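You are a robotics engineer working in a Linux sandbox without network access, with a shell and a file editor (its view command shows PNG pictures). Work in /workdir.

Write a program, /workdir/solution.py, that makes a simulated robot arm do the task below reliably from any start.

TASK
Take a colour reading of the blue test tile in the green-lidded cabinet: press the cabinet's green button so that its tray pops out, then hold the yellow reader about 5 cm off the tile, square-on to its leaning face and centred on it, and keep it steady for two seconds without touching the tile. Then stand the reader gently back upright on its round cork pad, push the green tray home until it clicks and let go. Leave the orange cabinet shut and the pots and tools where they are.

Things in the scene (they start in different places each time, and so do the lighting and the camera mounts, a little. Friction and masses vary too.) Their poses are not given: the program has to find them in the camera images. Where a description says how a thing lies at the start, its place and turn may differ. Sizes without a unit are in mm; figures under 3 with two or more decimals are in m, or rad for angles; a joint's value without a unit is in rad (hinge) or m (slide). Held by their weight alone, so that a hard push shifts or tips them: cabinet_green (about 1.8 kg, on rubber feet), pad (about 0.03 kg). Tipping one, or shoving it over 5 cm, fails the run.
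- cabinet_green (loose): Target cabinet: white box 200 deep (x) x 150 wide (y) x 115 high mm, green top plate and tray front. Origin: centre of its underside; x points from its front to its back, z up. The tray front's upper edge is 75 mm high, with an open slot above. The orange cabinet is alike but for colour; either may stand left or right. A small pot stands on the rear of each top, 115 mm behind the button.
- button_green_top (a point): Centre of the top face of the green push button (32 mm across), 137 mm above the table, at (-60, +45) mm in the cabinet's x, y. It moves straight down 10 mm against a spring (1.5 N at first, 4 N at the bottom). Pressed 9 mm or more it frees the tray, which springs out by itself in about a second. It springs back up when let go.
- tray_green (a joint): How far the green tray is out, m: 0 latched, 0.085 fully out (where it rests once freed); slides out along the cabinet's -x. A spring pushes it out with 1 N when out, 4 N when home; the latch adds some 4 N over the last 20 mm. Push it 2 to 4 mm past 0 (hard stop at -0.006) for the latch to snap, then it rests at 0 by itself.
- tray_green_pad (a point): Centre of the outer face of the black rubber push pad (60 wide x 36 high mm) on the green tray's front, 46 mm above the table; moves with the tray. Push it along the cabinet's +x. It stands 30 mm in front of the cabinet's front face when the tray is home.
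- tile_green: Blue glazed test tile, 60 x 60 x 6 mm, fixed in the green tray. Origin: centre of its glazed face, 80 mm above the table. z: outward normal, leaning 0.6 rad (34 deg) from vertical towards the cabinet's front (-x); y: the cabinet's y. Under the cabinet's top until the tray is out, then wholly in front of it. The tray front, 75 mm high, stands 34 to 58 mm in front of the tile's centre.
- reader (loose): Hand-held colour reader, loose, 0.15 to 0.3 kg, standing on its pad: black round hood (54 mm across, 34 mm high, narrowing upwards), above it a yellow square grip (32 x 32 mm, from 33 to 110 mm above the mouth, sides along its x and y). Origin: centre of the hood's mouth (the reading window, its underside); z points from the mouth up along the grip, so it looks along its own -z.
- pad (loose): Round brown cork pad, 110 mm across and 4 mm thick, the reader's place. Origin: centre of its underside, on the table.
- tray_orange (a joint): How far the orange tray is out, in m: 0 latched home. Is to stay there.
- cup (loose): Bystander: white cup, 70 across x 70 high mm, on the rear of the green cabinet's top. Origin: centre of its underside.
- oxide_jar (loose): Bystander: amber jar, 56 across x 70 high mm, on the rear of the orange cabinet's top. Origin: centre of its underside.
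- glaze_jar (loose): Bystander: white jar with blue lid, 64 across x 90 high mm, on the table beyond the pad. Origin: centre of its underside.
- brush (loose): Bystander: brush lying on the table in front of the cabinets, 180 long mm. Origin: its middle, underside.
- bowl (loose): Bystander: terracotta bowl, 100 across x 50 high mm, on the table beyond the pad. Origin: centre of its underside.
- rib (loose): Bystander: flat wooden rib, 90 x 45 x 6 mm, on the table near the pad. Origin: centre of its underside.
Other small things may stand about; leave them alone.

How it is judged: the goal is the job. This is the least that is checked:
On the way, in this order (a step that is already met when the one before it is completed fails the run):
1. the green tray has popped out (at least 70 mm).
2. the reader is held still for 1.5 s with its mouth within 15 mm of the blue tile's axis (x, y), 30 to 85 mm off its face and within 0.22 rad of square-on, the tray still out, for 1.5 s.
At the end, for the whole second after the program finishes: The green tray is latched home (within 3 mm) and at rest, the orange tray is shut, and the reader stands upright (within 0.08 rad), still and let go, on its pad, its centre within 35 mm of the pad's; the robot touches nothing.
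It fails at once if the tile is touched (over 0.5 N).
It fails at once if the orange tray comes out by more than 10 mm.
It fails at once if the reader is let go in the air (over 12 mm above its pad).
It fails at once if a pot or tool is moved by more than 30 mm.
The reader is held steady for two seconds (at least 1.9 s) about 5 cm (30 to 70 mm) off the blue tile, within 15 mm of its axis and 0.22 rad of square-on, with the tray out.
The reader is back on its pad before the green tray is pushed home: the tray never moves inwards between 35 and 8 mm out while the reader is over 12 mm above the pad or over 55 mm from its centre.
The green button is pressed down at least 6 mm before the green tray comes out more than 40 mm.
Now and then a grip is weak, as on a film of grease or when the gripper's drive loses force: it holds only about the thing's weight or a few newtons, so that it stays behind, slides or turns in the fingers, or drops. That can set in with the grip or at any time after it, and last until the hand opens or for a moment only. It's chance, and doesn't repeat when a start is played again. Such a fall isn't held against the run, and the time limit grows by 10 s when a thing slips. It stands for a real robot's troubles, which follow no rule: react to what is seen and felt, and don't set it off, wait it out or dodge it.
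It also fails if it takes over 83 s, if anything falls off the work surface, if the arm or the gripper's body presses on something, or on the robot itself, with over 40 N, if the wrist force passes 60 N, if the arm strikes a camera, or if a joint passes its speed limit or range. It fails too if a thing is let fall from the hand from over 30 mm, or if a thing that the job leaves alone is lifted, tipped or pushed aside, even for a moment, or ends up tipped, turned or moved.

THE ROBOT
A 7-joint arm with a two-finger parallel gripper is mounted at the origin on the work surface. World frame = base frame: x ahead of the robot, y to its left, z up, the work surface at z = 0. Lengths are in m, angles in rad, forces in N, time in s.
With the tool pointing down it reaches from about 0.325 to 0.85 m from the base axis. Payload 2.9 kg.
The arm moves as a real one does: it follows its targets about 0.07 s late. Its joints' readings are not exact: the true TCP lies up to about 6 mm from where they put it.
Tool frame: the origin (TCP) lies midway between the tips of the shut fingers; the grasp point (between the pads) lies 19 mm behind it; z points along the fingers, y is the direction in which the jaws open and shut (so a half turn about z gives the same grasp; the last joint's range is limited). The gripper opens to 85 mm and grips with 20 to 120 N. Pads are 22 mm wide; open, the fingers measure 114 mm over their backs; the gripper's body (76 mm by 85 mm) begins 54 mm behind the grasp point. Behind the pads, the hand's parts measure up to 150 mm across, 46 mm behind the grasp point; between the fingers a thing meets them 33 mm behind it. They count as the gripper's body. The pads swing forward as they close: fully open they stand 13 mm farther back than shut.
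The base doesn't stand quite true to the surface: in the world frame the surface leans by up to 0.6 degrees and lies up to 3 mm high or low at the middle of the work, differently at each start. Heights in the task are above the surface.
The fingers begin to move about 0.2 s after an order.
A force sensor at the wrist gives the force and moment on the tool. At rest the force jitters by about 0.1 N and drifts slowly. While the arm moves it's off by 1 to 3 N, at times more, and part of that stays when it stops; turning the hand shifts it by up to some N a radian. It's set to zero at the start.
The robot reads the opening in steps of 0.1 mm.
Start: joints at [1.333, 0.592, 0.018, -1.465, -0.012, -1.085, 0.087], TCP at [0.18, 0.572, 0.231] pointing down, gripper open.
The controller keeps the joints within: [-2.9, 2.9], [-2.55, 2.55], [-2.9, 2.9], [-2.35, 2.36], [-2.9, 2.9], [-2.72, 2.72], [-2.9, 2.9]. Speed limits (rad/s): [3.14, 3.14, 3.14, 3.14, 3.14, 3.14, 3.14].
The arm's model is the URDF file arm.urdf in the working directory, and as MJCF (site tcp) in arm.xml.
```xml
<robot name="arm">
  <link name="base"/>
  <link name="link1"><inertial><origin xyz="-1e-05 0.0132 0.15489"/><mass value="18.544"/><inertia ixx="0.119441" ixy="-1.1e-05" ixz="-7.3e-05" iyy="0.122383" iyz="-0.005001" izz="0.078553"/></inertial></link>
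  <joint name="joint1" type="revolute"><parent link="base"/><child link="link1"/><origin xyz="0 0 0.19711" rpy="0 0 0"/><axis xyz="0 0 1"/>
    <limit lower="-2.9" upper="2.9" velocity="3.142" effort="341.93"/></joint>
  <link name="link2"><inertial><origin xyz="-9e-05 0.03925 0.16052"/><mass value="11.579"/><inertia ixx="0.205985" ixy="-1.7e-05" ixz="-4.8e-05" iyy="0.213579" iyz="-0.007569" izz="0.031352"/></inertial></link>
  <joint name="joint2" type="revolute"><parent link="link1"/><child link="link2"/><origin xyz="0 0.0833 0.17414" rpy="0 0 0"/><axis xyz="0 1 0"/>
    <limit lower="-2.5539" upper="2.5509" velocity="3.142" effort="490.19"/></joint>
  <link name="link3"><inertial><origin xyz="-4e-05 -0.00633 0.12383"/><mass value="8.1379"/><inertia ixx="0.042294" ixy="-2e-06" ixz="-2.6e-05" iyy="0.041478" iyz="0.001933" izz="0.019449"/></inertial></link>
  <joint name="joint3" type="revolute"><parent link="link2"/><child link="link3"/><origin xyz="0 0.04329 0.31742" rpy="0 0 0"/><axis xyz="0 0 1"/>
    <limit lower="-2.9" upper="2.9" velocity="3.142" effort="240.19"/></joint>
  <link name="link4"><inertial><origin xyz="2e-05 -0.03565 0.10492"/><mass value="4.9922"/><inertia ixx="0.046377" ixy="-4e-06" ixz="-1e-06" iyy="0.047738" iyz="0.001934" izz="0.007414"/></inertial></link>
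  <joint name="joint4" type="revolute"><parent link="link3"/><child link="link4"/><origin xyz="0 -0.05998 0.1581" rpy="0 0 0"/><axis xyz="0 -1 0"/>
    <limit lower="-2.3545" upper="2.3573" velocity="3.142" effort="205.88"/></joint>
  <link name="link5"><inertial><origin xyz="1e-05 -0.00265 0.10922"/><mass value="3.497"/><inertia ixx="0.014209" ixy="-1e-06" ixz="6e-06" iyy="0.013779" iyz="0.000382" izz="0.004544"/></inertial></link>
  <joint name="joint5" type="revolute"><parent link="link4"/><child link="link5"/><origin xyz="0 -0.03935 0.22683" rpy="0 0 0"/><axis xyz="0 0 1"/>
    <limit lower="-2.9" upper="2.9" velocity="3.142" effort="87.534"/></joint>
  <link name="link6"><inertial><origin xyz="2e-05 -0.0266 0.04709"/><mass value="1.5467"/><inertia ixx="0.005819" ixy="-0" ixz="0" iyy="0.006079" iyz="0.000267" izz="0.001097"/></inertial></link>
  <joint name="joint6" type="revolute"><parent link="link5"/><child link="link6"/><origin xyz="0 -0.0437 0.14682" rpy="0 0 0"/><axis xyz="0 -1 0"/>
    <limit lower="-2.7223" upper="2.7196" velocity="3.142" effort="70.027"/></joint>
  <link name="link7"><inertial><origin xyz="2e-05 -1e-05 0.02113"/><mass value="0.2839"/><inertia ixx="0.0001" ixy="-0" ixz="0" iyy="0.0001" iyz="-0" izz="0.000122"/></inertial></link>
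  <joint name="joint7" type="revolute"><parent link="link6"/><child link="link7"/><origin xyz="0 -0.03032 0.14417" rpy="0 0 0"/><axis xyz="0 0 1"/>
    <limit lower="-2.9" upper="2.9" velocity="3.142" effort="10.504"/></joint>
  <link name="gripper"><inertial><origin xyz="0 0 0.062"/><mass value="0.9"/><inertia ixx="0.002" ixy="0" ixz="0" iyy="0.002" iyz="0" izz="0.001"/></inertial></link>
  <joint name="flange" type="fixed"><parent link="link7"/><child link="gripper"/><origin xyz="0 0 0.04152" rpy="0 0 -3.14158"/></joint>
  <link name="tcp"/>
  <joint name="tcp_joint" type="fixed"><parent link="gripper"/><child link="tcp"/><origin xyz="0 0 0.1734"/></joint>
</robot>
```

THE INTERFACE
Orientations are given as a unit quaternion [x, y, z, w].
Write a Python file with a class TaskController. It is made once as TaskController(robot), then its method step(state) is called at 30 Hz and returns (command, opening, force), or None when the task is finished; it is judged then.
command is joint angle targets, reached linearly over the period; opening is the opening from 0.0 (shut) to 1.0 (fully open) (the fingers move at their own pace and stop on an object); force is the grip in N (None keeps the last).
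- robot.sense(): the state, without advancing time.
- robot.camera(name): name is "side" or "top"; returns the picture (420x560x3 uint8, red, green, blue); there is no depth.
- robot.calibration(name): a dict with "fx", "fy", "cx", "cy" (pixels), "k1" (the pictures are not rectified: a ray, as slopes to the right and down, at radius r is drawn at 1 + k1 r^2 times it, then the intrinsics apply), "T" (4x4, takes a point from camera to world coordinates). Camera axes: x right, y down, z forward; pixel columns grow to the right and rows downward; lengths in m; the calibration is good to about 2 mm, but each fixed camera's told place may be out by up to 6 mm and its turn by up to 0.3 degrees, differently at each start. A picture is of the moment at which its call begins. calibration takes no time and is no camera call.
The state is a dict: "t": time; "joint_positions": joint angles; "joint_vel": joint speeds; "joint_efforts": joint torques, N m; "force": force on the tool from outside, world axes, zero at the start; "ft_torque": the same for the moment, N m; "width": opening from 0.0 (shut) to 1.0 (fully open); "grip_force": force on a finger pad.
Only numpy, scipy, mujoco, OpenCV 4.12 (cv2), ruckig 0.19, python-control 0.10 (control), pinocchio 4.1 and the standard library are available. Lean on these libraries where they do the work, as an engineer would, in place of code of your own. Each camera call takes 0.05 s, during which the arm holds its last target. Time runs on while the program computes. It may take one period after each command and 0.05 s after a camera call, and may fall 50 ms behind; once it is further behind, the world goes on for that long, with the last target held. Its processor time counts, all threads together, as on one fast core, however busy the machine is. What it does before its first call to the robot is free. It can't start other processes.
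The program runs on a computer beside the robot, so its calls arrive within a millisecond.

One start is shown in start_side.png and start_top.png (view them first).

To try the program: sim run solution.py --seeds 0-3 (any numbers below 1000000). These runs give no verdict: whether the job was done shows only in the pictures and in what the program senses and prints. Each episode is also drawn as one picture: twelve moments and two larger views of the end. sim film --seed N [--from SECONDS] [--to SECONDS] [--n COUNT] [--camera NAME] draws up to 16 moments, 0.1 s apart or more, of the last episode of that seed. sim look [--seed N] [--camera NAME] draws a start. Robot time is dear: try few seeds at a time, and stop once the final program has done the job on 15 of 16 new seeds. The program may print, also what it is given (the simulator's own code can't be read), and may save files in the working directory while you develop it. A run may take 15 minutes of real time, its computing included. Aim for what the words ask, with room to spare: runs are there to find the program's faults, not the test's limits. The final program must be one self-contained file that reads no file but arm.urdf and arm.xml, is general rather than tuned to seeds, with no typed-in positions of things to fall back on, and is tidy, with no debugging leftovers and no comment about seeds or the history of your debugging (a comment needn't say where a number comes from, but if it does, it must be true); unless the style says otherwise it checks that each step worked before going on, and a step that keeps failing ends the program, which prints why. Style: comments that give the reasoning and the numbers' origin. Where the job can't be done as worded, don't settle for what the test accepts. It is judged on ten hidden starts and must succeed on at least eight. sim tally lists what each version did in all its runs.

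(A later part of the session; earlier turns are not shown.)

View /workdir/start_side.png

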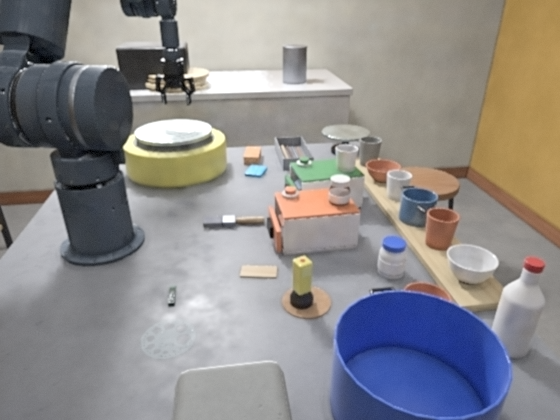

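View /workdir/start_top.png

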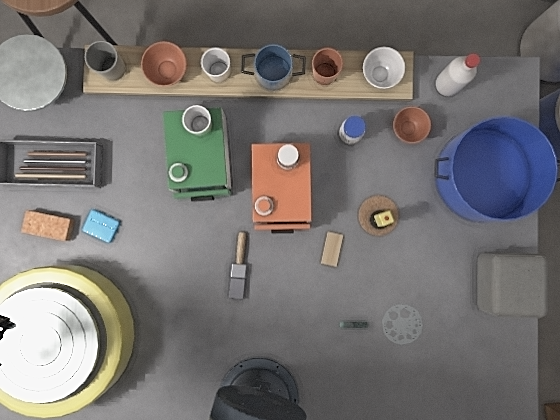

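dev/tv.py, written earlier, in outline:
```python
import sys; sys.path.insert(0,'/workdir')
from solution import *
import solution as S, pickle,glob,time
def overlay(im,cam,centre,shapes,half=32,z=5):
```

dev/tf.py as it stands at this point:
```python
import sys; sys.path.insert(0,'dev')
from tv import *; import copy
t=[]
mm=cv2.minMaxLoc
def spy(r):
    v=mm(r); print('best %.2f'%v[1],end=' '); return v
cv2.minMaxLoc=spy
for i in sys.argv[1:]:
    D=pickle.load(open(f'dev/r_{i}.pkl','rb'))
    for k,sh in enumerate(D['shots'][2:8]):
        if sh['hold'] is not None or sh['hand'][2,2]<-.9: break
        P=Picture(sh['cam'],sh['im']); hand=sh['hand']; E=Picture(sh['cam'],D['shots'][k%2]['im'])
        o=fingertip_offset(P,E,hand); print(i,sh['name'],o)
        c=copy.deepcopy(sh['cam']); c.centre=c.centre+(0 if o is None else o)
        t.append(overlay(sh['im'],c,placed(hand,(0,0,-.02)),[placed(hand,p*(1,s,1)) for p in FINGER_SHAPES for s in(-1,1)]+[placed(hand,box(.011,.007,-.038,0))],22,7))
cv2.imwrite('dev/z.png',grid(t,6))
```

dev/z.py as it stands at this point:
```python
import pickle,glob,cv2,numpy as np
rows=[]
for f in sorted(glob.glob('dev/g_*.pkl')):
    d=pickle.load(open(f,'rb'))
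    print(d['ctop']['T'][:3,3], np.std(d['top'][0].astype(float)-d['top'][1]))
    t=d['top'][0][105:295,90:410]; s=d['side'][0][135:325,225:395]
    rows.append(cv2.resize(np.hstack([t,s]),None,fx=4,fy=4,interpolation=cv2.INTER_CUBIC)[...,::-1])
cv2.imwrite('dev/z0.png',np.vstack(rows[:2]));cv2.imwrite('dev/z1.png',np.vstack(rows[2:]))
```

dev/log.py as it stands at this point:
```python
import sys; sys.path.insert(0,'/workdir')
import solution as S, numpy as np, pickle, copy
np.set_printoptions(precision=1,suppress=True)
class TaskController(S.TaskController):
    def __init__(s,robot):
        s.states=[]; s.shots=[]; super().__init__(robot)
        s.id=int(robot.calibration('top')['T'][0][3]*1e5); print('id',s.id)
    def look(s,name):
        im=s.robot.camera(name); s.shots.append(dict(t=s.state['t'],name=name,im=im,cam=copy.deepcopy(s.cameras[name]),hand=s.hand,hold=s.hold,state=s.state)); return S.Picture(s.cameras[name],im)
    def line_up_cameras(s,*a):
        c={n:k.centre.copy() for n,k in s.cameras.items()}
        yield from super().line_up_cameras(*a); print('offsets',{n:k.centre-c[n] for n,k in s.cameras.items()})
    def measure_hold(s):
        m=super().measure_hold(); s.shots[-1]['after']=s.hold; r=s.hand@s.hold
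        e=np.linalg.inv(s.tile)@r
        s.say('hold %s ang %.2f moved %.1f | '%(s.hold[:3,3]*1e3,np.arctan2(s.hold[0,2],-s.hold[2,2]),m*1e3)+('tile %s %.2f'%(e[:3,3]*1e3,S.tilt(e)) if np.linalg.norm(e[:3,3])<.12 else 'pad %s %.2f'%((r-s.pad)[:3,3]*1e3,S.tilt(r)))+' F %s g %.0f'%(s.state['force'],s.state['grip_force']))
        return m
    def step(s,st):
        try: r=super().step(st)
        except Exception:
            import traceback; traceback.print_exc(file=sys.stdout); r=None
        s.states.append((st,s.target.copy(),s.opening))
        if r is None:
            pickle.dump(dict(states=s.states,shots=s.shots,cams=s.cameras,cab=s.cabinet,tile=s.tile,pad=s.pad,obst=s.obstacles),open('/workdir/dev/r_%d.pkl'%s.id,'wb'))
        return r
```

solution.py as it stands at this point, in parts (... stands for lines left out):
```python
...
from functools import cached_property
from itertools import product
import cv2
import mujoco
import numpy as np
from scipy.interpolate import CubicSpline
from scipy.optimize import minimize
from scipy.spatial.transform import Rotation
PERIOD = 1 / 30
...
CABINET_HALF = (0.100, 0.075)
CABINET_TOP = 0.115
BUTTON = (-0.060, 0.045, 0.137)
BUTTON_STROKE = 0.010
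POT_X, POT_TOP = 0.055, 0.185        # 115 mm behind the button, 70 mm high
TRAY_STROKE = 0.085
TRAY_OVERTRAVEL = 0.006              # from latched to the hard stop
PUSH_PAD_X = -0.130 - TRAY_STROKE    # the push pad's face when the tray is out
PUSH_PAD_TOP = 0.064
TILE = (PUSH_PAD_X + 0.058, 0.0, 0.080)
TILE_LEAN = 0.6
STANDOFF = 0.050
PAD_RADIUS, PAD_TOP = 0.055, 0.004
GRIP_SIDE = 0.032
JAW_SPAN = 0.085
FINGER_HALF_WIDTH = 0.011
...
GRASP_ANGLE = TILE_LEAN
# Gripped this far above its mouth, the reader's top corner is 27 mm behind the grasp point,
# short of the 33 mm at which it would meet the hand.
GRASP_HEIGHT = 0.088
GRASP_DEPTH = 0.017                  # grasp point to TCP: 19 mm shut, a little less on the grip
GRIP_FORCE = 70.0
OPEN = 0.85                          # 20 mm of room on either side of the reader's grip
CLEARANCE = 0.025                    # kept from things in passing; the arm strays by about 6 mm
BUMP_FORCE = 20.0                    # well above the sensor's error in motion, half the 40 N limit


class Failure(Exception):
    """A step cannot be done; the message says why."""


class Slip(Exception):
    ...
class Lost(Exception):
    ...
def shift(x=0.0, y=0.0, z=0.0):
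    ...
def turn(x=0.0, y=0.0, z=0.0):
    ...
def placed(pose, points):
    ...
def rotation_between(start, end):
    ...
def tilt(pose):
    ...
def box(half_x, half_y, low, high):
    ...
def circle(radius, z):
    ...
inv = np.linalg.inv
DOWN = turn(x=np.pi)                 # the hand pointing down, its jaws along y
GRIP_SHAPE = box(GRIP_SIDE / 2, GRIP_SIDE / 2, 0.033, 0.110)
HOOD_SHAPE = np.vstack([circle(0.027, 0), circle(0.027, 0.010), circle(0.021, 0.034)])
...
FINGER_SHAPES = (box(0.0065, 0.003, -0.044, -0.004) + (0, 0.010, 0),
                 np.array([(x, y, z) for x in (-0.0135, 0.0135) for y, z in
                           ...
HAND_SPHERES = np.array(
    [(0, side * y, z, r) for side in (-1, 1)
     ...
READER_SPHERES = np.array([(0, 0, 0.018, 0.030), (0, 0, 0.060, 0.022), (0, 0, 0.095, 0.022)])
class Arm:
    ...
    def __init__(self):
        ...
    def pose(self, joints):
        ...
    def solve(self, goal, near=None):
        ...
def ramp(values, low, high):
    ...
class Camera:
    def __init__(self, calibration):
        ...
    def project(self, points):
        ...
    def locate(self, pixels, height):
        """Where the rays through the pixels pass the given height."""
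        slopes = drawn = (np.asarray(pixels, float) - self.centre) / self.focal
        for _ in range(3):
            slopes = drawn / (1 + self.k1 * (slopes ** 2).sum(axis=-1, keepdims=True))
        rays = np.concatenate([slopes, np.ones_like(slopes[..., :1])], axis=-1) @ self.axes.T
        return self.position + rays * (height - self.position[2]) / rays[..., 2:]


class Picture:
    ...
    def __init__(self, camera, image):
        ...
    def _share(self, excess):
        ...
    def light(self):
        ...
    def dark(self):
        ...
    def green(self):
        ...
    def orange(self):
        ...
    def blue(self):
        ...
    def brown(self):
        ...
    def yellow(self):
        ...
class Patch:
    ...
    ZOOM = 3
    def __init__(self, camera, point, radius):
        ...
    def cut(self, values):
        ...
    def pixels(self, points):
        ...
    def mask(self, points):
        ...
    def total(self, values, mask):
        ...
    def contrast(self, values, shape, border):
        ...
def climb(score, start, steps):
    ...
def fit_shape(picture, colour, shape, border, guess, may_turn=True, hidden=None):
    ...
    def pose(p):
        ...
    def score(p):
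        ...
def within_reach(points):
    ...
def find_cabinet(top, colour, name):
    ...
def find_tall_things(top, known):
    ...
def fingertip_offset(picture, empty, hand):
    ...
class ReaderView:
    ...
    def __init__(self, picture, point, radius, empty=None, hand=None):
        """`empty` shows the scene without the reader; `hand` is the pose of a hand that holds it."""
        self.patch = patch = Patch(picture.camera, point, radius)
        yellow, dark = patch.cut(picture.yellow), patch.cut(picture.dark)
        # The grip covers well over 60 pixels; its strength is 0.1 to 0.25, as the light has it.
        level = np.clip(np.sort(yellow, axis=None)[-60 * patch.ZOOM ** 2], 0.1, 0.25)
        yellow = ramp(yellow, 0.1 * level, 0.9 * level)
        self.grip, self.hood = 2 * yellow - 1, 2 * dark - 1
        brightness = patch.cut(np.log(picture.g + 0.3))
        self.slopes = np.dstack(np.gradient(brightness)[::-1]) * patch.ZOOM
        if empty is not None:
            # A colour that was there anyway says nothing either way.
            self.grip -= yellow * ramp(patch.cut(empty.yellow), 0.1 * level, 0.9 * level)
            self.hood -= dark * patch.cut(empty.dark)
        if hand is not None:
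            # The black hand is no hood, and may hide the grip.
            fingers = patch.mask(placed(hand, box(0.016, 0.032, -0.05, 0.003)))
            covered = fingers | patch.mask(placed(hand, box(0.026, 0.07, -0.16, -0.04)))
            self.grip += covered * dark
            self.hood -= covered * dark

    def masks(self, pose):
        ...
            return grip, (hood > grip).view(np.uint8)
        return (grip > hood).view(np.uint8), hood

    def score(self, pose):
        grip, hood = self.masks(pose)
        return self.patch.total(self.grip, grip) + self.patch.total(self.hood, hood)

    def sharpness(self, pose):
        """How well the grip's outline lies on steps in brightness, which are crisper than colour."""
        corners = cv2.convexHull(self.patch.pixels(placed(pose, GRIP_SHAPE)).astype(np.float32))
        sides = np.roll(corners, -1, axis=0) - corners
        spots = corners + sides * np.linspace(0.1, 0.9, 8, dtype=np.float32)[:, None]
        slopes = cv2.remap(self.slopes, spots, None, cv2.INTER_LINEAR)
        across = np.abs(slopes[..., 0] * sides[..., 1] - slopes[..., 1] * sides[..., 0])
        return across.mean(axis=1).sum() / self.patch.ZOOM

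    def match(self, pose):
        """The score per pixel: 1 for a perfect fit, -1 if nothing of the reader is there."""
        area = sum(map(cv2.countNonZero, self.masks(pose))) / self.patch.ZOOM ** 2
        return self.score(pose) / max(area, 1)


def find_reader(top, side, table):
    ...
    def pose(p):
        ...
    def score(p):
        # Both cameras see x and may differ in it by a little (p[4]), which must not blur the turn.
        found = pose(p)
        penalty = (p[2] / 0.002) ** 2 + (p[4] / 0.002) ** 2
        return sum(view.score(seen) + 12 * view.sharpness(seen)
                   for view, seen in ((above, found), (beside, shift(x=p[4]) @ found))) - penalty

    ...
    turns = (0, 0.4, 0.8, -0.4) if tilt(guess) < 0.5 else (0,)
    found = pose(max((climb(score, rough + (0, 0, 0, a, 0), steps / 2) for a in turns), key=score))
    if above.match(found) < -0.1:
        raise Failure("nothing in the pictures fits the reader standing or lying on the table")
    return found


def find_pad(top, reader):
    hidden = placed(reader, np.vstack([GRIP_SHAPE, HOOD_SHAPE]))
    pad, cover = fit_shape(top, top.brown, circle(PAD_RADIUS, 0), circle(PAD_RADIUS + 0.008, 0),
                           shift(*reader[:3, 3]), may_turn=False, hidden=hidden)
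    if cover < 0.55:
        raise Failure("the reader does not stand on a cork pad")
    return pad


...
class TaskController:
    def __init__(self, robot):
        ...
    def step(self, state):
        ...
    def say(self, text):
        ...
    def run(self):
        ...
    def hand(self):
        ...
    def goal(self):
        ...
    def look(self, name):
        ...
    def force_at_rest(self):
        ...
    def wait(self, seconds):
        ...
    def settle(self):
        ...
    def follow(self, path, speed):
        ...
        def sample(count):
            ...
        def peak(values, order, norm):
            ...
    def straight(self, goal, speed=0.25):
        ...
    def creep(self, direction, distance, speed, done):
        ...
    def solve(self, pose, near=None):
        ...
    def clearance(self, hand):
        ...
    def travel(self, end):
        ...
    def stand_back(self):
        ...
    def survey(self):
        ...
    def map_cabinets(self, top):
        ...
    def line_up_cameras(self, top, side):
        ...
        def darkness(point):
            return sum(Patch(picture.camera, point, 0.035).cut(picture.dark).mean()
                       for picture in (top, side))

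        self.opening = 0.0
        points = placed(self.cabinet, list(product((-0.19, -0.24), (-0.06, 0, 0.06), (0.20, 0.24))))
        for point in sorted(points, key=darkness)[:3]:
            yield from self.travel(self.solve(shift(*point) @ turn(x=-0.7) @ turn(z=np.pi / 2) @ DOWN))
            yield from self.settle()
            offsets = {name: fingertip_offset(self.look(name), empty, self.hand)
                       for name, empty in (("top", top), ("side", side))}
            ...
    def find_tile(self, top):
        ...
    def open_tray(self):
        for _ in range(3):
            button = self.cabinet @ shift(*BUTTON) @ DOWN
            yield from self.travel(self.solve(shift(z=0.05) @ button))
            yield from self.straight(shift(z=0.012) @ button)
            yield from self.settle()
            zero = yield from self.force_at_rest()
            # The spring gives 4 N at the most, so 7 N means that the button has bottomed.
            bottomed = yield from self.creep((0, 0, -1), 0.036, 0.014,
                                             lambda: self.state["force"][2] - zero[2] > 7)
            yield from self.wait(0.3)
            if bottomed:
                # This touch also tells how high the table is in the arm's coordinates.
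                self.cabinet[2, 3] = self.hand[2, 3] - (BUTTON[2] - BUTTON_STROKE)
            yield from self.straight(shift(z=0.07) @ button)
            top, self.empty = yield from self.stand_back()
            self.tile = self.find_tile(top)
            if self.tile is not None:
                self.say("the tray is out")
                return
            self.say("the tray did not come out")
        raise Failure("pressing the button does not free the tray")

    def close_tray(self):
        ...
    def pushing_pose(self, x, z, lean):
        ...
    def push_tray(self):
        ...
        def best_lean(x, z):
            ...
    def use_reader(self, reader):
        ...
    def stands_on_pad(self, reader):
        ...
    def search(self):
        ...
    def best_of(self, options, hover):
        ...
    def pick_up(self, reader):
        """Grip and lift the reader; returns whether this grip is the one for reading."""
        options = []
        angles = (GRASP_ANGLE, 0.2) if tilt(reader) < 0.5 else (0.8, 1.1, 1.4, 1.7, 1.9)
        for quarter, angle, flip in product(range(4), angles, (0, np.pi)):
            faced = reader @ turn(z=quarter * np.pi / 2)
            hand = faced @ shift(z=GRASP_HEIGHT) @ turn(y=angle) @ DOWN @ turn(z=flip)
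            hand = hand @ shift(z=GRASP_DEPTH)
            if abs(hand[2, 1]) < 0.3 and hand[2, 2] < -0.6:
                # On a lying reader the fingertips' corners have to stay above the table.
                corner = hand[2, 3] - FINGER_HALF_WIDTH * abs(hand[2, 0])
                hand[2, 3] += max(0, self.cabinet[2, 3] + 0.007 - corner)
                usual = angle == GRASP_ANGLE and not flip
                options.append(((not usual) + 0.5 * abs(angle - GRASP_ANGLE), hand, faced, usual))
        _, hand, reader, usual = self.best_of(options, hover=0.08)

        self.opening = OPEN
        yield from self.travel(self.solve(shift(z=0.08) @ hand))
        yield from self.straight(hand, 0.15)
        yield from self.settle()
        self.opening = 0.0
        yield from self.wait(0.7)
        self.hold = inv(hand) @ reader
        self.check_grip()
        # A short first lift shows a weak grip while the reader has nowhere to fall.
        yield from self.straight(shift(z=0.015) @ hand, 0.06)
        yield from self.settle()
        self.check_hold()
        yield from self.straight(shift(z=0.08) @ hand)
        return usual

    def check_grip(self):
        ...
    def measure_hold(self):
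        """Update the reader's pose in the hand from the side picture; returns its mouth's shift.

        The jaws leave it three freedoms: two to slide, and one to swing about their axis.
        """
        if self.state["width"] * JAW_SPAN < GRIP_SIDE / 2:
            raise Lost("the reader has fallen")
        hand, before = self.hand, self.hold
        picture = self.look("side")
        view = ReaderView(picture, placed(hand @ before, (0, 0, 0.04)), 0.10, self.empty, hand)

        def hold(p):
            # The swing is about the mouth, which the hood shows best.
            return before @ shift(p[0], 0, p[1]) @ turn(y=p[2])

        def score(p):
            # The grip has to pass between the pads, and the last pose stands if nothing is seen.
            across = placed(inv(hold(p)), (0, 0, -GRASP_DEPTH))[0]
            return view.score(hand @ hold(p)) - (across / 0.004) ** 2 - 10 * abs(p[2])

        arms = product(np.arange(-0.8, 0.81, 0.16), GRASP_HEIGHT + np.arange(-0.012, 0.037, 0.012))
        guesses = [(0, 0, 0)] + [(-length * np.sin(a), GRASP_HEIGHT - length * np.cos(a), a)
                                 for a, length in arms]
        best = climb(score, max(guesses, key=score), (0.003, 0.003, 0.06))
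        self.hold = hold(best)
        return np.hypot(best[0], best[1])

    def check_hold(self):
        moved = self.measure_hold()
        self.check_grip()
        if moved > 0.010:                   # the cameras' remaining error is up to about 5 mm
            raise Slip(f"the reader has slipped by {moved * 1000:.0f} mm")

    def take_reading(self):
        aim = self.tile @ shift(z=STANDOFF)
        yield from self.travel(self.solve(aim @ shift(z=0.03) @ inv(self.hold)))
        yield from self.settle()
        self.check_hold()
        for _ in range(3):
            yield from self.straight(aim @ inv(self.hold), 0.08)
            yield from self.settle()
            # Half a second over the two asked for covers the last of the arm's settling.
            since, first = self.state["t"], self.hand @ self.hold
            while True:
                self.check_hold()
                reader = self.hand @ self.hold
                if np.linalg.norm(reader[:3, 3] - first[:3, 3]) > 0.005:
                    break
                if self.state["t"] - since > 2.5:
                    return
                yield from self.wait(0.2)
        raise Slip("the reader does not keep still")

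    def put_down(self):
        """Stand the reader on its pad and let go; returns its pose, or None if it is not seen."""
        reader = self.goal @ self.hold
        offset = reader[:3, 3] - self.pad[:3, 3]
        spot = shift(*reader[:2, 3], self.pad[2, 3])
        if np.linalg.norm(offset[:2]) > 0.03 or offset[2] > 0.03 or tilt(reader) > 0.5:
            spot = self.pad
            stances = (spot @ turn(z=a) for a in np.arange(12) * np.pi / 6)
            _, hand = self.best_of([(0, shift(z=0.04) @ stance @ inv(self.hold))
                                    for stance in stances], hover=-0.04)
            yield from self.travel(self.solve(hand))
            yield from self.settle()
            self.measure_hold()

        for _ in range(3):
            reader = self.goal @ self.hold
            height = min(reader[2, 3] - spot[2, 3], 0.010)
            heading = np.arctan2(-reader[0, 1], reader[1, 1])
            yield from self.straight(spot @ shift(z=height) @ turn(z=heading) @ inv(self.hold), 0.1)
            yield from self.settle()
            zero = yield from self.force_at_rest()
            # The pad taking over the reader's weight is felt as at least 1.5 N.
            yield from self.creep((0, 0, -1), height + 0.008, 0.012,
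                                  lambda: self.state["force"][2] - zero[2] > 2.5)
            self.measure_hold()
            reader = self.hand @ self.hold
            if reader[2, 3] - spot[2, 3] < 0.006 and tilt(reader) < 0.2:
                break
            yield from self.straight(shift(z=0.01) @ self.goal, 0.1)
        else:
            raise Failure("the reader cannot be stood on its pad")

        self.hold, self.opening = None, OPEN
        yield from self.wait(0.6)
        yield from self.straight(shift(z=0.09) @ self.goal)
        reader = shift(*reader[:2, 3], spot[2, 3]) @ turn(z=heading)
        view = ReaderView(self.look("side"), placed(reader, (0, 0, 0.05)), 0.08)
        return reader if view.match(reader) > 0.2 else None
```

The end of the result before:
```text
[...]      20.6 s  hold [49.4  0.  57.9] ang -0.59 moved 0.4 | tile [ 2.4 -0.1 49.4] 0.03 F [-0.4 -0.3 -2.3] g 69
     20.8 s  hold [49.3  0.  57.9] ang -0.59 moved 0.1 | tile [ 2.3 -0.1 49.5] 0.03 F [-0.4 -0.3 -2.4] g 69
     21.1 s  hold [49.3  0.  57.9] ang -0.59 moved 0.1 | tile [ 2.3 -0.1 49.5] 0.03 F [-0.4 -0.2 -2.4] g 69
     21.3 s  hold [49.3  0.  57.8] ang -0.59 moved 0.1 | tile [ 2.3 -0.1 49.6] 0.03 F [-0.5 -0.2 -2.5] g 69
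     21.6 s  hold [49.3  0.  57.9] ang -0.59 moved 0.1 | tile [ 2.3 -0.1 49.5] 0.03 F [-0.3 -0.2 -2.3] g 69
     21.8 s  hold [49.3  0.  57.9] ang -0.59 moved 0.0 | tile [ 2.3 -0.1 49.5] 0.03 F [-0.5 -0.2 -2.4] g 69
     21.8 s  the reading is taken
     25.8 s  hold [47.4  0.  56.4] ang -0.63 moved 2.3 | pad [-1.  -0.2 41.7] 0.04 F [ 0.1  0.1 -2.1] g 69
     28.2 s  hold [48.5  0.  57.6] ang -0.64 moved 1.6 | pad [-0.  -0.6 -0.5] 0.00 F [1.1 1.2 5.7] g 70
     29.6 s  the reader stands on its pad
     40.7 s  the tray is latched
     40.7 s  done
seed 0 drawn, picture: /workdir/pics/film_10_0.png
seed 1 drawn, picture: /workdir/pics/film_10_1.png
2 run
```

```bash
cd /workdir; cat > dev/th.py <<'E'
import sys; sys.path.insert(0,'dev')
from tv import *
import matplotlib; matplotlib.use('agg'); import matplotlib.pyplot as plt
t=[]; ids=sys.argv[1:]; fig,ax=plt.subplots(len(ids),2,figsize=(18,3.3*len(ids)),squeeze=False); arm=Arm()
for n,i in enumerate(ids):
    D=pickle.load(open(f'dev/r_{i}.pkl','rb')); H=[s for s in D['shots'] if 'after' in s]
    for sh in [H[k] for k in sorted({0,1,2,len(H)-3,len(H)-2,len(H)-1}) if 0<=k<len(H)]:
        r=sh['hand']@sh['after']
        im=overlay(sh['im'],sh['cam'],placed(r,(0,0,.03)),[placed(r,GRIP_SHAPE),placed(r,HOOD_SHAPE),placed(D['tile'],box(.03,.03,0,0))],39,4); cv2.putText(im,'%s %.1f'%(i,sh['t']),(3,15),0,.5,(255,255,0)); t.append(im)
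    t+=[t[0]*0]*(-len(t)%6)
    tops=[s for s in D['shots'] if s['name']=='top']
    a,b=[find_cabinet(P,P.green,'') for P in(Picture(D['cams']['top'],s['im']) for s in(tops[0],tops[-1]))]
    print(i,'cabinet moved',((inv(a)@b)[:2,3]*1e3).round(1),'cab',D['cab'][:3,3].round(4),'tile-nominal',((inv(D['cab'])@D['tile'])[:3,3]-TILE).round(4),'pad',D['pad'][:3,3].round(4))
    T=np.array([s['t'] for s,_,_ in D['states']]); F=np.array([s['force'] for s,_,_ in D['states']])@D['cab'][:3,:3]; G=np.array([s['grip_force'] for s,_,_ in D['states']])
    P=np.array([(inv(D['cab'])@arm.pose(s['joint_positions']))[:3,3] for s,_,_ in D['states']])
    ax[n,0].plot(T,F); ax[n,0].plot(T,G/10,'k'); ax[n,0].grid()
    m=(T>T[-1]-11)&(P[:,2]<.07)&(abs(P[:,1])<.02); ax[n,1].plot(P[m,0]*1e3,F[m],'.-'); ax[n,1].plot(P[m,0]*1e3,G[m],'k'); ax[n,1].plot(P[m,0]*1e3,P[m,2]*1e3-46,'m'); ax[n,1].grid()
cv2.imwrite('dev/z.png',grid(t,6)); plt.tight_layout(); plt.savefig('dev/z1.png')
E
python3 dev/th.py 41542 41003
```

View /workdir/dev/z.png

View /workdir/dev/z1.png

```text
41542 cabinet moved [ 0.6 -0.2] cab [0.5891 0.2986 0.0012] tile-nominal [-0.0001  0.0006  0.    ] pad [ 0.4053 -0.2689  0.0048]
41003 cabinet moved [0.1 0.1] cab [ 0.6724  0.0165 -0.0045] tile-nominal [0.0012 0.0006 0.    ] pad [ 0.4934 -0.298   0.0033]
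```

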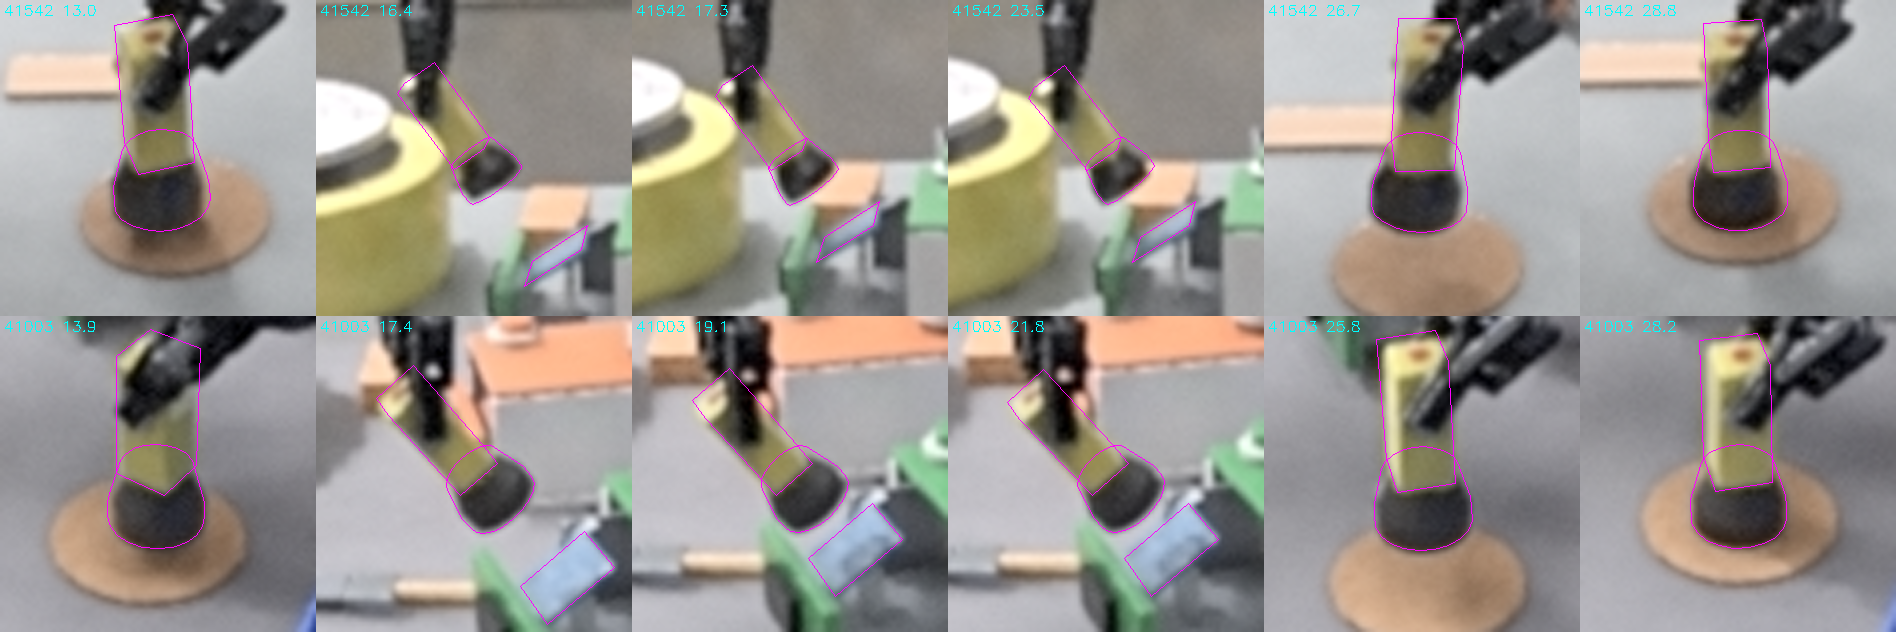

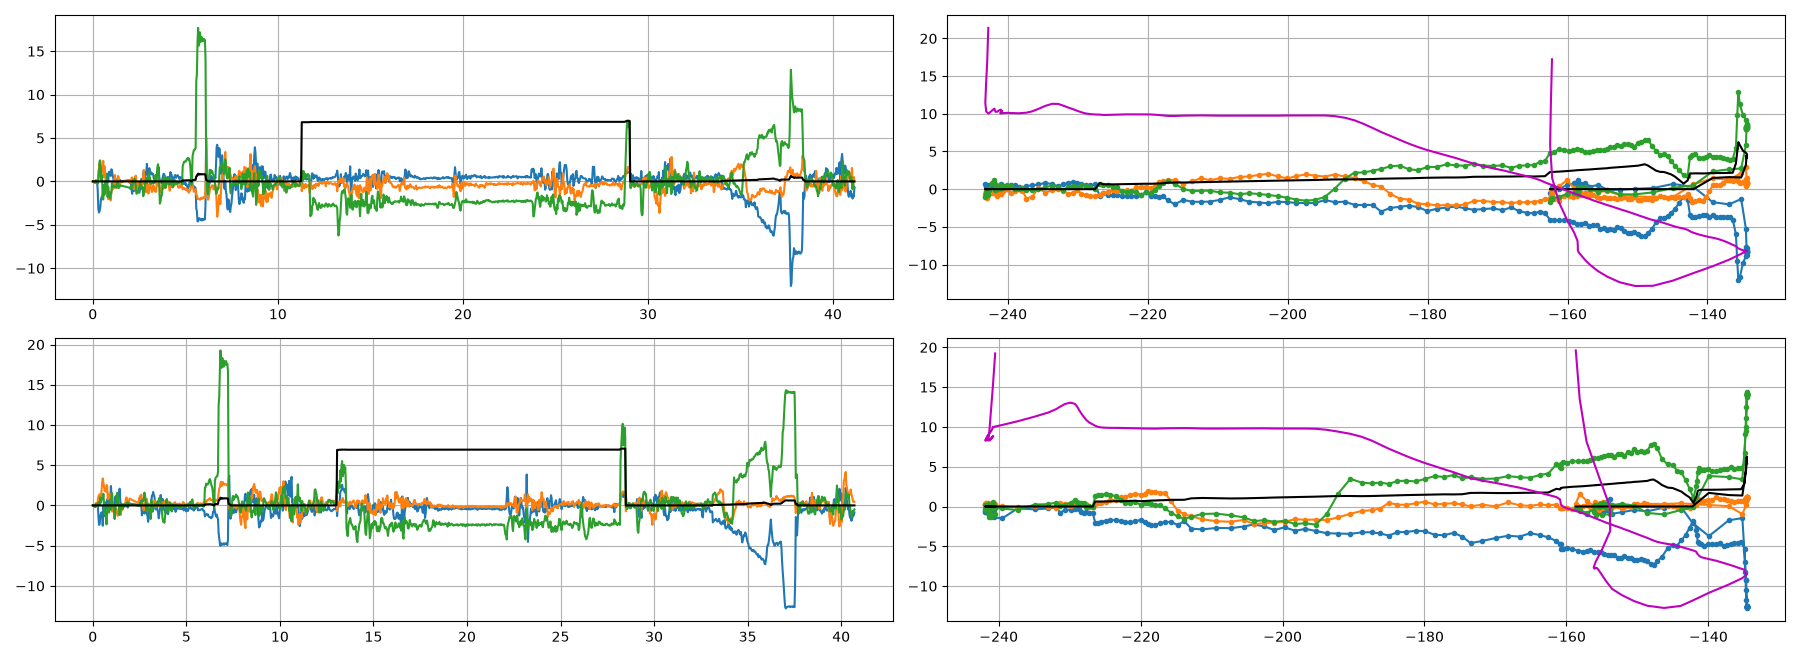

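```bash
cd /workdir; python3 - <<'E'
s=open('solution.py').read()
def rep(a,b):
    global s
    assert s.count(a)==1,a
    s=s.replace(a,b)
a=s.index('    def sharpness'); b=s.index('    def match(self')
s=s[:a]+'''    def sharpness(self, shape):
        """How well a shape's outline lies on steps in brightness, which are crisper than colour."""
        corners = cv2.convexHull(self.patch.pixels(shape).astype(np.float32))
        sides = np.roll(corners, -1, axis=0) - corners
        spots = corners + sides * np.linspace(0.1, 0.9, 8, dtype=np.float32)[:, None]
        slopes = cv2.remap(self.slopes, spots, None, cv2.INTER_LINEAR)
        across = np.abs(slopes[..., 0] * sides[..., 1] - slopes[..., 1] * sides[..., 0])
        return across.mean(axis=1).sum() / self.patch.ZOOM

    def fine_score(self, pose):
        edges = sum(self.sharpness(placed(pose, shape)) for shape in (GRIP_SHAPE, HOOD_SHAPE))
        return self.score(pose) + 12 * edges

'''+s[b:]
rep('''        return sum(view.score(seen) + 12 * view.sharpness(seen)
                   for view, seen in ((above, found), (beside, shift(x=p[4]) @ found))) - penalty
''','''        return above.fine_score(found) + beside.fine_score(shift(x=p[4]) @ found) - penalty
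''')
rep('''            self.hood -= covered * dark
''','''            self.hood -= covered * dark
            self.slopes[covered > 0] = 0
''')
a=s.index('        hand, before = self.hand, self.hold\n'); b=s.index('    def check_hold')
s=s[:a]+'''        before = self.hold
        self.hold = find_hold(self.look("side"), self.empty, self.hand, before)
        return np.linalg.norm(self.hold[:3, 3] - before[:3, 3])

'''+s[b:]
rep('''def find_pad(''','''def find_hold(side, empty, hand, last):
    """The reader's pose in the hand, given the last known one.

    The jaws leave it three freedoms: two to slide, and one to swing about their axis.
    """
    view = ReaderView(side, placed(hand @ last, (0, 0, 0.04)), 0.10, empty, hand)

    def hold(p):
        # The swing is reckoned about the mouth, which the hood shows best.
        return last @ shift(p[0], 0, p[1]) @ turn(y=p[2])

    def score(p):
        # The grip has to pass between the pads, and the last pose stands if nothing is seen.
        across = placed(inv(hold(p)), (0, 0, -GRASP_DEPTH))[0]
        return view.fine_score(hand @ hold(p)) - (across / 0.002) ** 2 - 20 * abs(p[2])

    pivot = placed(inv(last), (0, 0, -GRASP_DEPTH))
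    swings = product(np.arange(-0.9, 0.91, 0.1), GRASP_HEIGHT + np.arange(-0.008, 0.033, 0.008))
    guesses = [(pivot[0] - arm * np.sin(a), pivot[2] - arm * np.cos(a), a) for a, arm in swings]
    steps = (0.003, 0.003, 0.05)
    return hold(max((climb(score, guess, steps) for guess in ((0, 0, 0), max(guesses, key=score))),
                    key=score))


def find_pad(''')
rep('''"""Update the reader's pose in the hand from the side picture; returns its mouth's shift.

        The jaws leave it three freedoms: two to slide, and one to swing about their axis.
        """''','''"""Update the reader's pose in the hand from the side picture; returns its mouth's shift."""''')
open('solution.py','w').write(s)
E
cat > dev/tho.py <<'E'
import sys; sys.path.insert(0,'dev')
from tv import *
np.set_printoptions(precision=1,suppress=True)
nom=inv(shift(z=GRASP_HEIGHT)@turn(y=.6)@DOWN@shift(z=GRASP_DEPTH)); print(nom[:3,3]*1e3)
for i in sys.argv[1:]:
    D=pickle.load(open(f'dev/r_{i}.pkl','rb')); k=[j for j,s in enumerate(D['shots']) if 'after' in s]
    E=Picture(D['cams']['side'],D['shots'][k[0]-1]['im']); h=nom
    for j in k:
        sh=D['shots'][j]; t0=time.process_time(); P=Picture(sh['cam'],sh['im']); h=find_hold(P,E,sh['hand'],h); dt=time.process_time()-t0; g=find_hold(P,E,sh['hand'],nom)
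        print(i,'%.1f'%sh['t'],*[(str(x[:3,3]*1e3),'%.2f'%np.arctan2(x[0,2],-x[2,2])) for x in(h,g)],'%.3f'%dt)
E
python3 dev/tho.py 41542 41003
```

```text
[49.7 -0.  55.6]
41542 13.0 ('[54.9 -0.  55.6]', '-0.63') ('[54.9 -0.  55.6]', '-0.63') 0.069
41542 16.4 ('[53.1 -0.  53.7]', '-0.63') ('[53.6 -0.  53.8]', '-0.63') 0.059
41542 17.3 ('[54.5 -0.  51.3]', '-0.68') ('[55.2 -0.  51.1]', '-0.68') 0.054
41542 17.5 ('[55.4 -0.  51. ]', '-0.68') ('[55.  -0.  51.1]', '-0.68') 0.051
41542 17.8 ('[55.3 -0.  51.2]', '-0.68') ('[55.4 -0.  51.2]', '-0.68') 0.056
41542 18.0 ('[55.3 -0.  51.1]', '-0.68') ('[55.1 -0.  51.1]', '-0.69') 0.053
41542 18.3 ('[55.3 -0.  51.2]', '-0.68') ('[54.8 -0.  51.2]', '-0.68') 0.062
41542 18.5 ('[55.3 -0.  51.1]', '-0.68') ('[55.3 -0.  51.2]', '-0.68') 0.053
41542 18.8 ('[55.  -0.  51.2]', '-0.68') ('[55.3 -0.  51.6]', '-0.69') 0.047
41542 19.0 ('[55.  -0.  51.4]', '-0.68') ('[54.8 -0.  51.6]', '-0.68') 0.050
41542 19.3 ('[55.  -0.  51.5]', '-0.68') ('[54.9 -0.  51.5]', '-0.68') 0.051
41542 20.8 ('[55.6 -0.  50.4]', '-0.71') ('[55.  -0.  51.2]', '-0.69') 0.051
41542 21.0 ('[55.7 -0.  50.6]', '-0.71') ('[54.7 -0.  51.1]', '-0.68') 0.055
41542 21.3 ('[55.6 -0.  50.9]', '-0.70') ('[55.1 -0.  51.4]', '-0.68') 0.055
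41542 21.5 ('[55.3 -0.  51. ]', '-0.71') ('[55.3 -0.  50.9]', '-0.70') 0.055
41542 21.8 ('[55.4 -0.  50.9]', '-0.71') ('[55.3 -0.  51.8]', '-0.68') 0.055
41542 22.0 ('[55.4 -0.  50.9]', '-0.71') ('[55.2 -0.  50.9]', '-0.70') 0.050
41542 22.3 ('[55.4 -0.  50.9]', '-0.71') ('[55.2 -0.  50.9]', '-0.69') 0.052
41542 22.5 ('[55.4 -0.  50.9]', '-0.71') ('[55.5 -0.  51.7]', '-0.69') 0.056
41542 22.8 ('[55.4 -0.  50.9]', '-0.71') ('[55.4 -0.  50.9]', '-0.70') 0.053
41542 23.0 ('[55.4 -0.  50.9]', '-0.71') ('[55.7 -0.  50.8]', '-0.70') 0.057
41542 23.3 ('[55.4 -0.  50.9]', '-0.71') ('[55.1 -0.  50.9]', '-0.70') 0.051
41542 23.5 ('[55.4 -0.  50.9]', '-0.71') ('[55.  -0.  51.6]', '-0.69') 0.054
41542 26.7 ('[54.3 -0.  53. ]', '-0.64') ('[54.4 -0.  53. ]', '-0.63') 0.067
41542 28.8 ('[55.8 -0.  54. ]', '-0.65') ('[56.  -0.  53.9]', '-0.65') 0.060
41003 13.9 ('[46.9 -0.  59.1]', '-0.56') ('[46.9 -0.  59.1]', '-0.56') 0.072
41003 17.4 ('[48.2 -0.  57.1]', '-0.59') ('[48.1 -0.  57.4]', '-0.59') 0.062
41003 19.1 ('[47.  -0.  57.5]', '-0.57') ('[48.8 -0.  56.3]', '-0.59') 0.056
41003 19.3 ('[47.9 -0.  56.9]', '-0.58') ('[47.9 -0.  56.9]', '-0.58') 0.061
41003 19.6 ('[47.8 -0.  57. ]', '-0.57') ('[48.6 -0.  56.4]', '-0.59') 0.057
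41003 19.8 ('[47.8 -0.  56.9]', '-0.58') ('[47.9 -0.  56.8]', '-0.58') 0.058
41003 20.1 ('[47.8 -0.  56.9]', '-0.58') ('[48.4 -0.  56.5]', '-0.58') 0.062
41003 20.3 ('[47.9 -0.  56.8]', '-0.58') ('[48.  -0.  56.8]', '-0.58') 0.059
41003 20.6 ('[47.9 -0.  56.8]', '-0.58') ('[47.8 -0.  56.9]', '-0.58') 0.061
41003 20.8 ('[47.9 -0.  56.9]', '-0.58') ('[48.4 -0.  56.6]', '-0.58') 0.062
41003 21.1 ('[47.9 -0.  56.9]', '-0.58') ('[48.6 -0.  56.3]', '-0.59') 0.054
41003 21.3 ('[47.8 -0.  56.9]', '-0.58') ('[48.4 -0.  56.5]', '-0.58') 0.059
41003 21.6 ('[47.8 -0.  56.9]', '-0.58') ('[48.6 -0.  56.3]', '-0.59') 0.057
41003 21.8 ('[47.9 -0.  56.9]', '-0.58') ('[48.4 -0.  56.5]', '-0.58') 0.056
41003 25.8 ('[47.7 -0.  57.8]', '-0.62') ('[47.9 -0.  58. ]', '-0.62') 0.067
41003 28.2 ('[49.  -0.  57.5]', '-0.63') ('[48.2 -0.  57.6]', '-0.62') 0.065
```

```bash
cd /workdir; python3 - <<'E'
s=open('solution.py').read()
def rep(a,b):
    global s
    assert s.count(a)==1,a
    s=s.replace(a,b)
rep('''        self.check_grip()
        # A short first lift shows a weak grip while the reader has nowhere to fall.
        yield from self.straight(shift(z=0.015) @ hand, 0.06)
        yield from self.settle()
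        self.check_hold()
''','''        self.check_grip()
        self.measure_hold()
        # A short first lift shows a weak grip while the reader has nowhere to fall.
        yield from self.straight(shift(z=0.012) @ hand, 0.06)
        yield from self.settle()
        self.check_hold(SLIP_IN_PLACE)
''')
rep('''    def check_hold(self):''','''    def check_hold(self, allowed):''')
rep('''        if moved > 0.010:                   # the cameras' remaining error is up to about 5 mm
''','''        if moved > allowed:
''')
rep('''        yield from self.settle()
        self.check_hold()
        for''','''        yield from self.settle()
        self.check_hold(SLIP_CARRIED)
        for''')
a=s.index('        for _ in range(3):\n            yield from self.straight(aim'); b=s.index('    def put_down')
s=s[:a]+'''        yield from self.straight(aim @ inv(self.hold), 0.08)
        yield from self.settle()
        self.check_hold(SLIP_CARRIED)
        # Half a second over the two asked for covers the last of the arm's settling.
        since, first = self.state["t"], self.hand @ self.hold
        while self.state["t"] - since < 2.5:
            yield from self.wait(0.1)
            self.check_hold(SLIP_IN_PLACE)
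            reader = self.hand @ self.hold
            error = inv(aim) @ reader
            if np.linalg.norm(reader[:3, 3] - first[:3, 3]) > SLIP_IN_PLACE:
                raise Slip("the reader creeps in the fingers")
            if np.linalg.norm(error[:3, 3]) > 0.009 or tilt(error) > 0.17:
                raise Slip("the reader is off its aim")

'''+s[b:]
rep('''BUMP_FORCE =''','''# The side camera repeats the reader's place in the hand to about 1.5 mm at one spot, and to about
# 5 mm from one spot to another. More than this is a slip.
SLIP_IN_PLACE, SLIP_CARRIED = 0.005, 0.010
BUMP_FORCE =''')
open('solution.py','w').write(s)
s=open('dev/log.py').read()
rep("        s.say('hold","        if m>.0012 or s.state['t']-getattr(s,'lt',0)>.4: s.say('hold")
rep("        return m","        s.lt=s.state['t']; return m")
open('dev/log.py','w').write(s)
E
sim run dev/log.py --seeds 2-7
```

```text
seed 2: ran (38.56 s, 0.39 s of it while the program computed)
  peaks (forces smoothed over 0.04 s; joint_speed as a share of its limit): {'wrist_N': 20.44, 'joint_speed': 0.56}
  printed:
    id 40645
    offsets {'top': array([-2.3, -3.7]), 'side': array([ 1. , -2.3])}
      8.4 s  the tray is out
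     12.3 s  hold [55.1  0.  54.5] ang -0.61 moved 5.5 | pad [ 0.8  1.6 -2.7] 0.01 F [1.8 0.5 3.4] g 69
     13.1 s  hold [55.1  0.  54.7] ang -0.63 moved 0.1 | pad [0.5 0.4 9.3] 0.03 F [-0.  -0.1 -2.7] g 69
     16.9 s  hold [55.9  0.  54.8] ang -0.66 moved 0.8 | tile [ 0.1 -0.3 79.2] 0.03 F [-0.3 -0.1 -2. ] g 69
     18.6 s  hold [54.   0.  55.9] ang -0.61 moved 2.2 | tile [-2.3  0.2 50. ] 0.05 F [-0.   0.3 -2.3] g 69
     21.1 s  the reading is taken
     25.2 s  hold [53.4  0.  52.3] ang -0.62 moved 4.1 | pad [ 2.3  0.5 43. ] 0.01 F [-0.1  0.1 -2.7] g 69
     28.0 s  hold [53.8  0.  52.8] ang -0.62 moved 0.7 | pad [ 0.5 -0.2 -0.7] 0.00 F [0.3 0.8 1.7] g 70
     29.3 s  the reader stands on its pad
     37.3 s  giving up: the arm cannot reach [0.5 0.2 0. ]
seed 3: ran (41.63 s, 0.7 s of it while the program computed)
  peaks (forces smoothed over 0.04 s; joint_speed as a share of its limit): {'wrist_N': 17.57, 'joint_speed': 0.57}
  printed:
    id 40725
    offsets {'top': array([ 0.7, -1.7]), 'side': array([2., 0.])}
     10.2 s  the tray is out
     14.3 s  hold [52.  -0.  57.8] ang -0.61 moved 3.2 | pad [-13.1  10.   -3.2] 0.01 F [0.8 0.2 2.8] g 70
     15.0 s  hold [52.5 -0.  57.7] ang -0.62 moved 0.6 | pad [-12.1   9.7   8.1] 0.02 F [-0.3 -0.5 -3.4] g 59
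     17.8 s  hold [49.1 -0.  61.9] ang -0.54 moved 5.4 | tile [-5.  -0.2 78.9] 0.08 F [ 0.1  0.1 -3.2] g 72
     18.6 s  hold [49.2 -0.  62.2] ang -0.55 moved 0.3 | tile [-0.7  0.7 49.5] 0.01 F [ 0.2 -0.2 -2.9] g 72
     21.2 s  the reading is taken
     24.9 s  hold [47.2 -0.  60.2] ang -0.57 moved 2.9 | pad [ 0.8  0.6 42.2] 0.05 F [ 0.   0.  -3.1] g 72
     27.5 s  hold [47.6 -0.  62. ] ang -0.54 moved 1.9 | pad [ 0.1 -0.5 -3. ] 0.03 F [0.1 0.3 2.5] g 73
     28.8 s  the reader stands on its pad
     40.0 s  the tray is latched
     40.0 s  done
seed 4: ran (63.97 s, 0.4 s of it while the program computed)
  peaks (forces smoothed over 0.04 s; joint_speed as a share of its limit): {'wrist_N': 20.55, 'joint_speed': 0.56}
  printed:
    id 40752
    offsets {'top': array([-1.3,  0.3]), 'side': array([-1., -1.])}
      8.6 s  the tray is out
     12.7 s  hold [52.6 -0.  55.7] ang -0.62 moved 2.9 | pad [ 7.6  9.8 -1.7] 0.02 F [1.9 0.3 3.3] g 69
     13.8 s  hold [52.6 -0.  56.4] ang -0.62 moved 0.7 | pad [6.3 9.7 9.4] 0.02 F [ 0.6  0.7 -2.4] g 69
     17.4 s  hold [51.  -0.  55.4] ang -0.60 moved 1.9 | tile [-0.9 -1.  81.9] 0.02 F [ 0.3  0.4 -2.4] g 69
     19.1 s  hold [50.  -0.  57.6] ang -0.58 moved 2.4 | tile [-2.7 -0.2 48.1] 0.03 F [ 0.1  0.3 -2.7] g 69
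     21.6 s  the reading is taken
     25.3 s  hold [52.3 -0.  55.8] ang -0.62 moved 2.9 | pad [ 3.1  0.8 40.1] 0.05 F [-0.2  0.3 -2.9] g 69
     27.7 s  hold [54.6 -0.  55.5] ang -0.65 moved 2.3 | pad [ 2.3 -0.6 -2.2] 0.02 F [0.9 1.1 3. ] g 70
     29.1 s  the reader stands on its pad
     40.5 s  the tray came out again
     51.5 s  the tray came out again
     62.6 s  the tray came out again
     62.6 s  giving up: the tray does not latch
seed 5: ran (41.82 s, 0.68 s of it while the program computed)
  peaks (forces smoothed over 0.04 s; joint_speed as a share of its limit): {'wrist_N': 20.28, 'joint_speed': 0.57}
  printed:
    id 40789
    offsets {'top': array([-1.7, -1. ]), 'side': array([ 0., -3.])}
      9.2 s  the tray is out
     13.3 s  hold [50.   0.  58.1] ang -0.57 moved 2.5 | pad [ 1.  -5.8 -2.3] 0.03 F [ 2.3 -1.   5. ] g 70
     14.2 s  hold [50.7  0.  59. ] ang -0.59 moved 1.1 | pad [ 0.8 -5.7  7.8] 0.02 F [ 0.8 -0.3 -1.6] g 69
     17.3 s  hold [50.7  0.  56.5] ang -0.62 moved 2.4 | tile [ 1.3 -0.4 82.4] 0.03 F [ 0.6 -0.2 -1.6] g 69
     19.0 s  hold [50.6  0.  56.6] ang -0.62 moved 0.1 | tile [-0.7  0.1 49.9] 0.00 F [ 0.4 -0.1 -1.6] g 69
     19.5 s  hold [51.5  0.  55.9] ang -0.64 moved 1.4 | tile [ 2.   0.2 49.9] 0.02 F [ 0.4 -0.2 -1.5] g 69
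     21.6 s  the reading is taken
     25.6 s  hold [49.8  0.  56.9] ang -0.62 moved 1.8 | pad [-2.  -0.2 39.8] 0.01 F [ 0.7 -0.1 -1.9] g 69
     27.5 s  hold [50.9  0.  58. ] ang -0.61 moved 1.5 | pad [-0.4 -0.4 -1.8] 0.01 F [1.3 0.6 3. ] g 70
     28.9 s  the reader stands on its pad
     40.1 s  the tray is latched
     40.1 s  done
seed 6: ran (40.58 s, 0.64 s of it while the program computed)
  peaks (forces smoothed over 0.04 s; joint_speed as a share of its limit): {'wrist_N': 20.98, 'joint_speed': 0.54}
  printed:
    id 44539
    offsets {'top': array([-0.3,  0.3]), 'side': array([ 1. , -1.7])}
      8.3 s  the tray is out
     12.5 s  hold [50.6 -0.  55.7] ang -0.64 moved 0.9 | pad [  3.1 -10.5  -0.7] 0.04 F [ 0.5 -1.   1.1] g 69
     14.0 s  hold [51.8 -0.  56.3] ang -0.65 moved 1.4 | pad [  2.9 -10.2  10.4] 0.05 F [ 0.  -0.6 -2.3] g 69
     17.3 s  hold [49.2 -0.  61.5] ang -0.61 moved 5.8 | tile [-4.8 -0.3 77.7] 0.04 F [ 0.2  0.1 -2. ] g 69
     19.0 s  hold [51.1 -0.  59.7] ang -0.62 moved 2.6 | tile [ 1.4  0.4 49.9] 0.01 F [-0.1 -0.2 -1.7] g 69
     19.6 s  hold [50.3 -0.  60.4] ang -0.61 moved 1.4 | tile [ 1.8 -0.  50.4] 0.00 F [ 0.  -0.2 -1.6] g 69
     21.6 s  the reading is taken
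     25.0 s  hold [49.8 -0.  56.4] ang -0.63 moved 3.4 | pad [ 1.5  0.6 43.6] 0.00 F [ 0.  -0.5 -2. ] g 70
     26.9 s  hold [51.3 -0.  55.6] ang -0.66 moved 1.7 | pad [ 1.6  0.  -1. ] 0.03 F [0.2 0.2 1.2] g 70
     28.3 s  the reader stands on its pad
     38.9 s  the tray is latched
     38.9 s  done
seed 7: ran (40.91 s, 0.57 s of it while the program computed)
  peaks (forces smoothed over 0.04 s; joint_speed as a share of its limit): {'wrist_N': 19.2, 'joint_speed': 0.57}
  printed:
    id 38754
    offsets {'top': array([-0.3, -0.3]), 'side': array([-1.3, -1.7])}
      8.3 s  the tray is out
     12.2 s  hold [47.8 -0.  58.7] ang -0.57 moved 3.6 | pad [-9.2 -7.  -1.5] 0.03 F [ 2.5 -1.2  7. ] g 69
     13.3 s  hold [47.2 -0.  57.1] ang -0.59 moved 1.7 | pad [-9.5 -7.8 11.8] 0.01 F [ 0.2 -0.3 -1.7] g 68
     16.7 s  hold [49.9 -0.  58.9] ang -0.62 moved 3.3 | tile [ 1.5 -0.9 76.4] 0.02 F [-0.1 -0.2 -1.5] g 68
     18.2 s  hold [49.9 -0.  59.4] ang -0.60 moved 0.5 | tile [-0.4  0.3 49.4] 0.02 F [-0.3 -0.1 -1.5] g 68
     20.7 s  the reading is taken
     24.3 s  hold [47.8 -0.  57.8] ang -0.62 moved 2.5 | pad [-1.1  0.6 41.1] 0.02 F [ 0.2  0.1 -1.8] g 68
     27.0 s  hold [48.6 -0.  58.6] ang -0.59 moved 1.1 | pad [ 0.6 -1.1 -1.2] 0.03 F [ 0.1 -0.2  2.3] g 68
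     28.4 s  the reader stands on its pad
     39.3 s  the tray is latched
     39.3 s  done
seed 2 drawn, picture: /workdir/pics/film_16_2.png
seed 3 drawn, picture: /workdir/pics/film_16_3.png
seed 4 drawn, picture: /workdir/pics/film_16_4.png
seed 5 drawn, picture: /workdir/pics/film_16_5.png
seed 6 drawn, picture: /workdir/pics/film_16_6.png
seed 7 drawn, picture: /workdir/pics/film_16_7.png
6 run
```

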